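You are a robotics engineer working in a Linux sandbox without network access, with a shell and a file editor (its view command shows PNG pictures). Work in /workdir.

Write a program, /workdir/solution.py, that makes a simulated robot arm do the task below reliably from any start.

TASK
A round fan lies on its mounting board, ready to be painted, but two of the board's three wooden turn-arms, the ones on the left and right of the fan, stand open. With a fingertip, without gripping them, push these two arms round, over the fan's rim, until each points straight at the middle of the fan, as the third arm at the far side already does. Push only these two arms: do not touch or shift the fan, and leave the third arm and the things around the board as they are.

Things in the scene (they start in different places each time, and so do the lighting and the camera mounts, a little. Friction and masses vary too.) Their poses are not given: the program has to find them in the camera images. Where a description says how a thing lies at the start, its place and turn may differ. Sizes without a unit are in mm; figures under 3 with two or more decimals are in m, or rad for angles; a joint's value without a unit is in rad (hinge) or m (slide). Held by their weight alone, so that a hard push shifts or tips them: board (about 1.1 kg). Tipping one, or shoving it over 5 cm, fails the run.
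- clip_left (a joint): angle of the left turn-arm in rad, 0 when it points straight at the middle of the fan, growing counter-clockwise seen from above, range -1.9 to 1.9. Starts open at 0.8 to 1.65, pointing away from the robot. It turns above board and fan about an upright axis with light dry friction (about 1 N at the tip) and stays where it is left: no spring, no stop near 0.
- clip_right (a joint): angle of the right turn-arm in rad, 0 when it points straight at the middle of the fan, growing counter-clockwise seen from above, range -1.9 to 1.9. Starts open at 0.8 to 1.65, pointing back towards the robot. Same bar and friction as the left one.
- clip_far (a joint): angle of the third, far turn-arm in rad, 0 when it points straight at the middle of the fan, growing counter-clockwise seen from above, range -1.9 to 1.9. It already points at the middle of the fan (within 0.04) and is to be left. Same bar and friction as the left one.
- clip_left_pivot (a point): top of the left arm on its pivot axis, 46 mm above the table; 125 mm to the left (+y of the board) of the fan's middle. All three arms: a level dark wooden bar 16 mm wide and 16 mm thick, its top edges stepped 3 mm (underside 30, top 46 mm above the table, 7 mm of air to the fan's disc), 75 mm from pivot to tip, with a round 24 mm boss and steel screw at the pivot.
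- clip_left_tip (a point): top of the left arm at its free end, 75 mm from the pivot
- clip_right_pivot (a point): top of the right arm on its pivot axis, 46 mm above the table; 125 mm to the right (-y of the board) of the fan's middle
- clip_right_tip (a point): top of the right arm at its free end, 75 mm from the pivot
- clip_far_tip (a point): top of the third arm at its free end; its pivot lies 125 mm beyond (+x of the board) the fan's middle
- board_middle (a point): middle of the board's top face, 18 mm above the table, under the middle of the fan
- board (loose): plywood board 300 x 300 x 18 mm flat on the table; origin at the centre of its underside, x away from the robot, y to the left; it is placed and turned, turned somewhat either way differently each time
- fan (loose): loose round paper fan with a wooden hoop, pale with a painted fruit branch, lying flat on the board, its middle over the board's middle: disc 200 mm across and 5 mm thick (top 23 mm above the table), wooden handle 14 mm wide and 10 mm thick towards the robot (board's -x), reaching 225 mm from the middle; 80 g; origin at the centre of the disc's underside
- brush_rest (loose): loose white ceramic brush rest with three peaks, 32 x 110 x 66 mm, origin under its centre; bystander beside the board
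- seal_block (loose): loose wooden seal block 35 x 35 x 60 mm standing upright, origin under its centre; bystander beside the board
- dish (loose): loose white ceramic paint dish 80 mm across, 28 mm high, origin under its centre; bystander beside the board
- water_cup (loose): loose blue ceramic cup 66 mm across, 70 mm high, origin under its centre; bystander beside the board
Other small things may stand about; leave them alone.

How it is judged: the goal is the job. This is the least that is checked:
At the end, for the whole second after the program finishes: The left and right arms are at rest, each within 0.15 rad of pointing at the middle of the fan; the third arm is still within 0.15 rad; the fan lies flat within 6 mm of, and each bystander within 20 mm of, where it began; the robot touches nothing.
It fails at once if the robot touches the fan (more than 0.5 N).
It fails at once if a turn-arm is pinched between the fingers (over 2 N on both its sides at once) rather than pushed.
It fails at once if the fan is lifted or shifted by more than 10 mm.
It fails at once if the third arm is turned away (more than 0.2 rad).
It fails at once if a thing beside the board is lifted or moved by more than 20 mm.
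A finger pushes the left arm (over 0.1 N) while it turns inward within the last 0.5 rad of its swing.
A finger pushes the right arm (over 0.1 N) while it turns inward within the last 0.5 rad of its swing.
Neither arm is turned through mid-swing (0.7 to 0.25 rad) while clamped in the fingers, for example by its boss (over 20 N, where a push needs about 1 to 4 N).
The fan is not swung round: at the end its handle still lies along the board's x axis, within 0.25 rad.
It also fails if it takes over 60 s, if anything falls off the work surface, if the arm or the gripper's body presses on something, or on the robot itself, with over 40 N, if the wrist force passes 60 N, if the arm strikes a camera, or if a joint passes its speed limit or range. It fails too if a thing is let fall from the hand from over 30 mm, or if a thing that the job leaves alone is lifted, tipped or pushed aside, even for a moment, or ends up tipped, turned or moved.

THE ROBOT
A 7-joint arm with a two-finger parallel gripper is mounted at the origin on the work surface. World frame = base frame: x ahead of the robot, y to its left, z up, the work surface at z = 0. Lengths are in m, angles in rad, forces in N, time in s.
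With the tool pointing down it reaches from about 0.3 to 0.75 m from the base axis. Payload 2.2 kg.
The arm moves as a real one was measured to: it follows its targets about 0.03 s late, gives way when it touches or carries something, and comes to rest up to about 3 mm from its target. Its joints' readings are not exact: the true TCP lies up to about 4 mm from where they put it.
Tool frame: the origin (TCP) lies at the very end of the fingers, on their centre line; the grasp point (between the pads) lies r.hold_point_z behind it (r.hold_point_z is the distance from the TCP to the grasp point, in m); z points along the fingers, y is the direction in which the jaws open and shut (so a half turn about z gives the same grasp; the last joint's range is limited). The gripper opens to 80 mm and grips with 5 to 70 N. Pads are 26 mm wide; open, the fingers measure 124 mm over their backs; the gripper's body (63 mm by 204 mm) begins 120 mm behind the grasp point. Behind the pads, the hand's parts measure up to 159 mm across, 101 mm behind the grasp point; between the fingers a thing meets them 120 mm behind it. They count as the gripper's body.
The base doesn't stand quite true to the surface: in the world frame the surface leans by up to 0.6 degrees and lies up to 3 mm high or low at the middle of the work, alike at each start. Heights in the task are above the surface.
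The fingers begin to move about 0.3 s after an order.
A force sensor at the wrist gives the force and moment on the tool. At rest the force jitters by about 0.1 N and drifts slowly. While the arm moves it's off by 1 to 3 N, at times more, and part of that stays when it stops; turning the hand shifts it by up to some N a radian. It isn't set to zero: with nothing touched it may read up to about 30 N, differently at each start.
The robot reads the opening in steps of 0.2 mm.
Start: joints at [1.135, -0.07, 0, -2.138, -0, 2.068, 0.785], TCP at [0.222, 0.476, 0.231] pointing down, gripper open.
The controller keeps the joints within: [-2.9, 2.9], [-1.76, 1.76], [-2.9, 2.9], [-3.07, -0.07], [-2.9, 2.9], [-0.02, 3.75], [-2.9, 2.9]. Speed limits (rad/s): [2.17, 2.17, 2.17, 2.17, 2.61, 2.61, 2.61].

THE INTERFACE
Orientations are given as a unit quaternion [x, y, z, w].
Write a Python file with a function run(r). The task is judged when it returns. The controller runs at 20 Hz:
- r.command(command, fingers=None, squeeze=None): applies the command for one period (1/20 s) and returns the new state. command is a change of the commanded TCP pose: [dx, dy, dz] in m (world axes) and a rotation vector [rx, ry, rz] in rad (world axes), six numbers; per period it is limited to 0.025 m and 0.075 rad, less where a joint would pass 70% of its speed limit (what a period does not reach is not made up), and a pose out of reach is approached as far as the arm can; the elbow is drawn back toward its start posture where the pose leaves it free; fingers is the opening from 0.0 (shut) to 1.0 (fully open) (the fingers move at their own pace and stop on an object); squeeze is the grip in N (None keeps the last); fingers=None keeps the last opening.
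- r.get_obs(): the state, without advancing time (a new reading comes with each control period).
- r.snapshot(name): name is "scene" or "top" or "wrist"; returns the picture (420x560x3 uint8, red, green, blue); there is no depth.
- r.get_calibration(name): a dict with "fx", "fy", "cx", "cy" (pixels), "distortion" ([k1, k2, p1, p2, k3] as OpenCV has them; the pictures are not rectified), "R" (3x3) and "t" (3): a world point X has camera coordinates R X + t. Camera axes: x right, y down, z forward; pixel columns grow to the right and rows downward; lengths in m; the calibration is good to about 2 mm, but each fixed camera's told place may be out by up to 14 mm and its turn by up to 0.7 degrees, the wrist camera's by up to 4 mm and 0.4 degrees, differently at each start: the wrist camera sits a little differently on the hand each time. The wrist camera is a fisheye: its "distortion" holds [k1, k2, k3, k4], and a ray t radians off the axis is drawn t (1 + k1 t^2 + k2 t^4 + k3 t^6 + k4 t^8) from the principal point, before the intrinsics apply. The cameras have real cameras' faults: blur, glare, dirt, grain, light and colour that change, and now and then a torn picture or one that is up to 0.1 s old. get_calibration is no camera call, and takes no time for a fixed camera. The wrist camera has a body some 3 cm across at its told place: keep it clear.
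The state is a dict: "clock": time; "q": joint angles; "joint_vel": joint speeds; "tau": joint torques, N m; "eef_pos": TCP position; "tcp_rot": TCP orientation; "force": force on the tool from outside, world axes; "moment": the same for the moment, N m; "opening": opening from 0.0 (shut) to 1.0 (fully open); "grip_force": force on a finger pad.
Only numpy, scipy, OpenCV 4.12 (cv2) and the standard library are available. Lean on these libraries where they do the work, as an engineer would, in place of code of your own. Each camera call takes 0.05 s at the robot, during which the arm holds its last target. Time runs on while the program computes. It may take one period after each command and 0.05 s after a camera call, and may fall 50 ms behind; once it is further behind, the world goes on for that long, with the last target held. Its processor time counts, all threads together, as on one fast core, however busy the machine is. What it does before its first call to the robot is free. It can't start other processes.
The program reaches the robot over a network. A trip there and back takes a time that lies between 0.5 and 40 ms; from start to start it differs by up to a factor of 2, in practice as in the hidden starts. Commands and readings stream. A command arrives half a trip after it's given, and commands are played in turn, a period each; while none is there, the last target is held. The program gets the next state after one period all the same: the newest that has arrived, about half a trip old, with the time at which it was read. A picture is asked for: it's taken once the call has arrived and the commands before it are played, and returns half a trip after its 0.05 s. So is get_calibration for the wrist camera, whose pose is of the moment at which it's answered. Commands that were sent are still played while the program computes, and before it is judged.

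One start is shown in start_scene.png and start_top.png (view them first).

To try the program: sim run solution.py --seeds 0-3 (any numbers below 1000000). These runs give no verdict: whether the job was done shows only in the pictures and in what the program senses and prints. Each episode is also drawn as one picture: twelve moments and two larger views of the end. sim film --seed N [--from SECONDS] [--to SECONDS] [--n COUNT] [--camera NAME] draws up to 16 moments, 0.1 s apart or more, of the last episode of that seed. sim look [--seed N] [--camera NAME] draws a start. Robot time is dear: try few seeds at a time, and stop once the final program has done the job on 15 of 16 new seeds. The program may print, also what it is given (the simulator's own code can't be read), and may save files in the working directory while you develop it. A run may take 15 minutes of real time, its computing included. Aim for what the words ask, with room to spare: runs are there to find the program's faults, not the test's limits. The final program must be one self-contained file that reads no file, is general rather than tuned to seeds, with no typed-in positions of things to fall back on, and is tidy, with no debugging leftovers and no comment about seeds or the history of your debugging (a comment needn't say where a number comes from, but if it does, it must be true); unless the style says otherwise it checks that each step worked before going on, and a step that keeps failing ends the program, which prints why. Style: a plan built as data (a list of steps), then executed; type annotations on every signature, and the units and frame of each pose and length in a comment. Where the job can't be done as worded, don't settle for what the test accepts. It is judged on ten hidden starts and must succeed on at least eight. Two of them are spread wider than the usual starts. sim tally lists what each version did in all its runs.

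View /workdir/start_scene.png

View /workdir/start_top.png

```bash
cd /workdir; ls -la; sim --help; sim run --help; sim look --help; nproc; python3 -V
```

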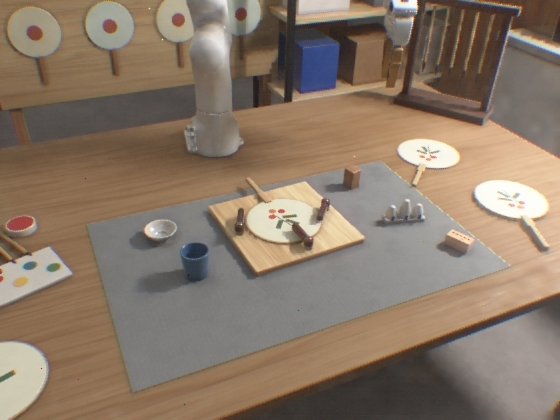

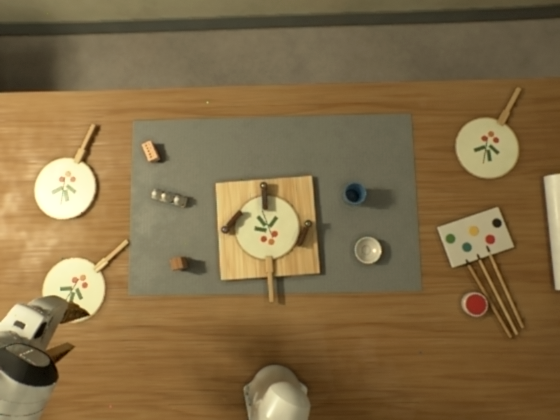

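```text
total 544
drwxr-xr-x  3 agent agent   4096 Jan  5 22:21 .
drwxr-xr-x 23 root  root    4096 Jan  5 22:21 ..
drwxr-xr-x  2 agent agent   4096 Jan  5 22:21 pics
-rw-r--r--  1 agent agent 290216 Jan  1  1970 start_scene.png
-rw-r--r--  1 agent agent 251562 Jan  1  1970 start_top.png
usage: sim [-h] {run,look,film,tally} ...

positional arguments:
  {run,look,film,tally}

options:
  -h, --help            show this help message and exit
usage: sim run [-h] [--seeds SEEDS] [--film] program

positional arguments:
  program

options:
  -h, --help     show this help message and exit
  --seeds SEEDS
  --film
usage: sim look [-h] [--seed SEED] [--camera CAMERA]

options:
  -h, --help       show this help message and exit
  --seed SEED
  --camera CAMERA
4
Python 3.13.15
```

```bash
cd /workdir; for s in 0 1 2 3 4 5 6 7; do sim look --seed $s --camera top; done; sim look --seed 1 --camera wrist; sim look --seed 1; ls pics; sim tally
```

```text
picture: /workdir/pics/look_1.png
picture: /workdir/pics/look_2.png
picture: /workdir/pics/look_3.png
picture: /workdir/pics/look_4.png
picture: /workdir/pics/look_5.png
picture: /workdir/pics/look_6.png
picture: /workdir/pics/look_7.png
picture: /workdir/pics/look_8.png
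picture: /workdir/pics/look_9.png
picture: /workdir/pics/look_10.png
look_1.png
look_10.png
look_2.png
look_3.png
look_4.png
look_5.png
look_6.png
look_7.png
look_8.png
look_9.png
no runs yet
```

```bash
cd /workdir; python3 -c "
import cv2,numpy as np
I=[cv2.imread(f'pics/look_{i}.png') for i in range(1,10)]
print([i.shape for i in I])
cv2.imwrite('m.png',np.vstack([np.hstack(I[i:i+3]) for i in (0,3,6)]))"
```

View /workdir/m.png

```text
[(420, 560, 3), (420, 560, 3), (420, 560, 3), (420, 560, 3), (420, 560, 3), (420, 560, 3), (420, 560, 3), (420, 560, 3), (420, 560, 3)]
```

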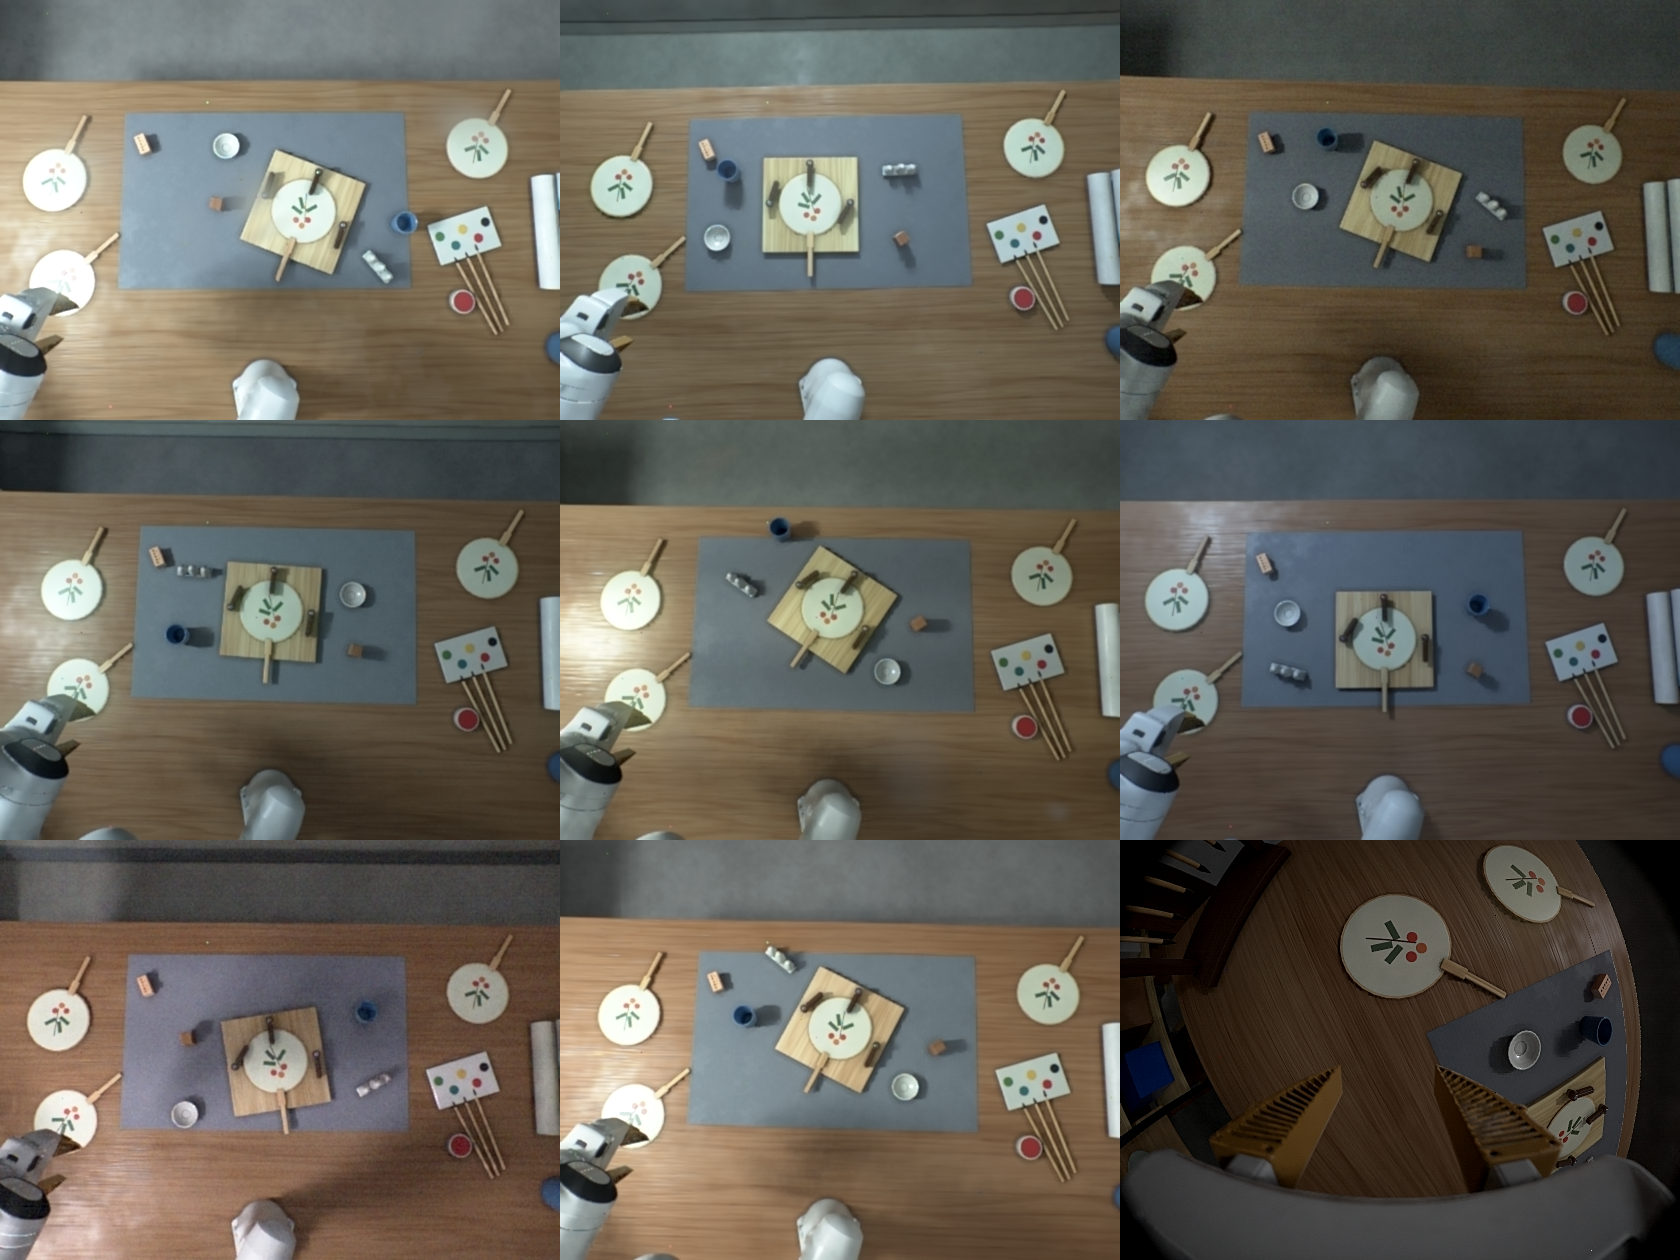

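```bash
cd /workdir; mkdir -p d; cat > ex.py <<'E'
import numpy as np, pickle, time
from scipy.spatial.transform import Rotation as Ro
def run(r):
    o=r.get_obs(); print(o, r.hold_point_z)
    D=[]
    def snap(n):
        D.append((n,r.snapshot(n),r.get_calibration(n),r.get_obs()))
    for n in ('top','scene','wrist'): snap(n); print(D[-1][2])
    P=np.array(o['eef_pos']); Q=Ro.from_quat(o['tcp_rot']); print(Q.as_matrix())
    def go(p,yaw,f):
        nonlocal P,Q
        q=Ro.from_euler('z',yaw)*Ro.from_euler('x',np.pi)
        d=np.array(p)-P; w=(q*Q.inv()).as_rotvec()
        n=int(max(np.linalg.norm(d)/.01,np.linalg.norm(w)/.035,10))
        s=np.diff((1-np.cos(np.linspace(0,np.pi,n+1)))/2)
        for k in s: r.command(np.r_[d*k,w*k],fingers=f)
        for k in range(20): o=r.command(np.zeros(6))
        P=np.array(p);Q=q
        print(p,np.array(o['eef_pos'])-P,(Ro.from_quat(o['tcp_rot'])*q.inv()).as_rotvec(),o['q'],o['force'],o['opening'],o['grip_force'])
        snap('wrist')
    go([.5,.05,.23],0,1)
    go([.5,.05,.15],0,1)
    go([.5,.05,.15],0,.5)
    go([.5,.05,.15],0,0);snap('scene');snap('top')
    go([.45,.05,.11],0,0);snap('scene')
    go([.5,.05,.11],1.2,0);snap('scene')
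    go([.5,.05,.11],-1.2,0);snap('scene')
    pickle.dump(D,open('d/ex.pk','wb'))
E
sim run ex.py --seeds 1; python3 -c "
import cv2,numpy as np,pickle
D=pickle.load(open('d/ex.pk','rb'))
I=[d[1][...,::-1] for d in D[3:]]
cv2.imwrite('m.png',np.vstack([np.hstack(I[i:i+3]) for i in (0,3,6,9)]))"
```

View /workdir/m.png

```text
seed 1: ran (19.55 s)
  peaks (forces smoothed over 0.04 s; joint_speed as a share of its limit): {'wrist_N': 2.81, 'joint_speed': 0.43}
  printed:
    {'clock': 0.0, 'q': array([ 1.13500147e+00, -7.12398708e-02,  1.79258326e-06, -2.14029575e+00,
            2.06497024e-06,  2.06771525e+00,  7.84996651e-01]), 'joint_vel': array([-0.0012239 ,  0.00029668,  0.00147819,  0.00172423,  0.00104022,
            0.00111714,  0.00046964]), 'tau': array([-2.44109685e-03, -2.79864418e+01, -5.90636974e-02,  2.33976754e+01,
            5.60501539e-01,  2.64532104e+00, -6.68327007e-02]), 'eef_pos': array([0.22124497, 0.47513122, 0.23060977]), 'tcp_rot': array([ 8.43245723e-01,  5.37527860e-01, -5.65697818e-04,  3.59602108e-04]), 'force': array([ 0.99251624, -6.79043237, -3.02017883]), 'moment': array([-0.06833531,  0.02011478, -0.08549958]), 'grip_force': 0.0, 'opening': 1.0002484472049689} 0.0189
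    {'fx': 384.58, 'fy': 384.58, 'cx': 279.5, 'cy': 209.5, 'distortion': array([-0.05,  0.06,  0.  ,  0.  ,  0.  ]), 'R': array([[-0.01975103, -0.99970435, -0.01418128],
           [-0.99233203,  0.0213324 , -0.12174591],
           [ 0.12201243,  0.01166793, -0.99245999]]), 't': array([-0.01153378,  0.51470061,  1.15678465])}
    {'fx': 530.0749999999999, 'fy': 530.0749999999999, 'cx': 275.3, 'cy': 219.9125, 'distortion': array([0.0078, 0.    , 0.    , 0.    , 0.    ]), 'R': array([[ 0.41962069,  0.90751715,  0.01819592],
           [ 0.51599545, -0.2219996 , -0.82732392],
           [-0.74677116,  0.35655125, -0.56143035]]), 't': array([-0.19425968, -0.23259771,  1.73020165])}
    {'fx': 232.00187499999998, 'fy': 232.29062500000003, 'cx': 276.4025, 'cy': 208.84375, 'distortion': array([-1.84e-02, -1.22e-03, -1.33e-03,  4.00e-05]), 'R': array([[ 9.06083869e-01, -4.23097970e-01, -3.60025298e-04],
           [-4.11178085e-01, -8.80756806e-01,  2.34946867e-01],
           [-9.97226372e-02, -2.12733531e-01, -9.72008148e-01]]), 't': array([-0.00549532,  0.47908855,  0.54350161])}
    [[ 4.22126959e-01  9.06536546e-01 -5.67452228e-04]
     [ 9.06535732e-01 -4.22127340e-01 -1.21462256e-03]
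     [-1.34063684e-03 -1.69079608e-06 -9.99999101e-01]]
    [0.5, 0.05, 0.23] [3.90177323e-05 4.73185731e-04 1.25488886e-04] [-0.00173052 -0.00426352 -0.00042271] [ 0.34370307 -0.14316682 -0.2337458  -2.21945972 -0.04046298  2.08382998
      0.91741677] [-2.67373506 -6.59432769 -3.13728759] 1.0002484472049689 0.0
    [0.5, 0.05, 0.15] [0.00012431 0.00037257 0.00050285] [-0.00250383 -0.00280766 -0.0003124 ] [ 0.24284416 -0.04033007 -0.14067782 -2.32572391 -0.01119013  2.28829781
      0.89493148] [-2.39544421 -6.79249142 -2.76709577] 1.0002484472049689 0.0
    [0.5, 0.05, 0.15] [0.00016364 0.00036937 0.0006182 ] [-0.002535   -0.00302503 -0.00034025] [ 0.18501335 -0.04029679 -0.08303395 -2.32572108 -0.00819125  2.28829697
      0.89275952] [-2.57652913 -6.88073076 -2.82990083] 0.5001242236024844 0.0
    [0.5, 0.05, 0.15] [0.00014978 0.00036877 0.00059929] [-0.00258679 -0.00297745 -0.0003429 ] [ 0.15162953 -0.04017876 -0.04974186 -2.32572992 -0.00646884  2.28828875
      0.89151466] [-2.69589967 -6.808326   -2.61364827] 0.006062111801242236 0.0
    [0.45, 0.05, 0.11] [0.00039176 0.00061997 0.0003373 ] [-0.00042881 -0.00362843  0.00198247] [ 0.13893993 -0.10660867 -0.02685329 -2.52615269 -0.00559991  2.42313282
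      0.89946066] [-2.62070635 -6.96803297 -3.0027808 ] 0.006062111801242236 0.0
    [0.5, 0.05, 0.11] [-3.34039915e-04  2.20937838e-04  4.30887982e-05] [-0.00156034 -0.00231584  0.00023182] [ 1.28851268e-01  2.76445140e-02 -2.79073969e-02 -2.36306942e+00
     -1.48997756e-03  2.39284963e+00 -3.13186072e-01] [ 1.02798214 -6.37691915 -2.64871642] 0.006062111801242236 0.0
    [0.5, 0.05, 0.11] [-9.92933349e-05  1.21619266e-03  2.98034739e-04] [ 0.00154776 -0.00262081  0.0019713 ] [ 0.12560412  0.02764823 -0.02406295 -2.36243897  0.0028528   2.39284013
      2.08249288] [-4.4846745  -3.47789061 -2.99072382] 0.006062111801242236 0.0
seed 1 drawn, picture: /workdir/pics/film_1_1.png
1 run
```

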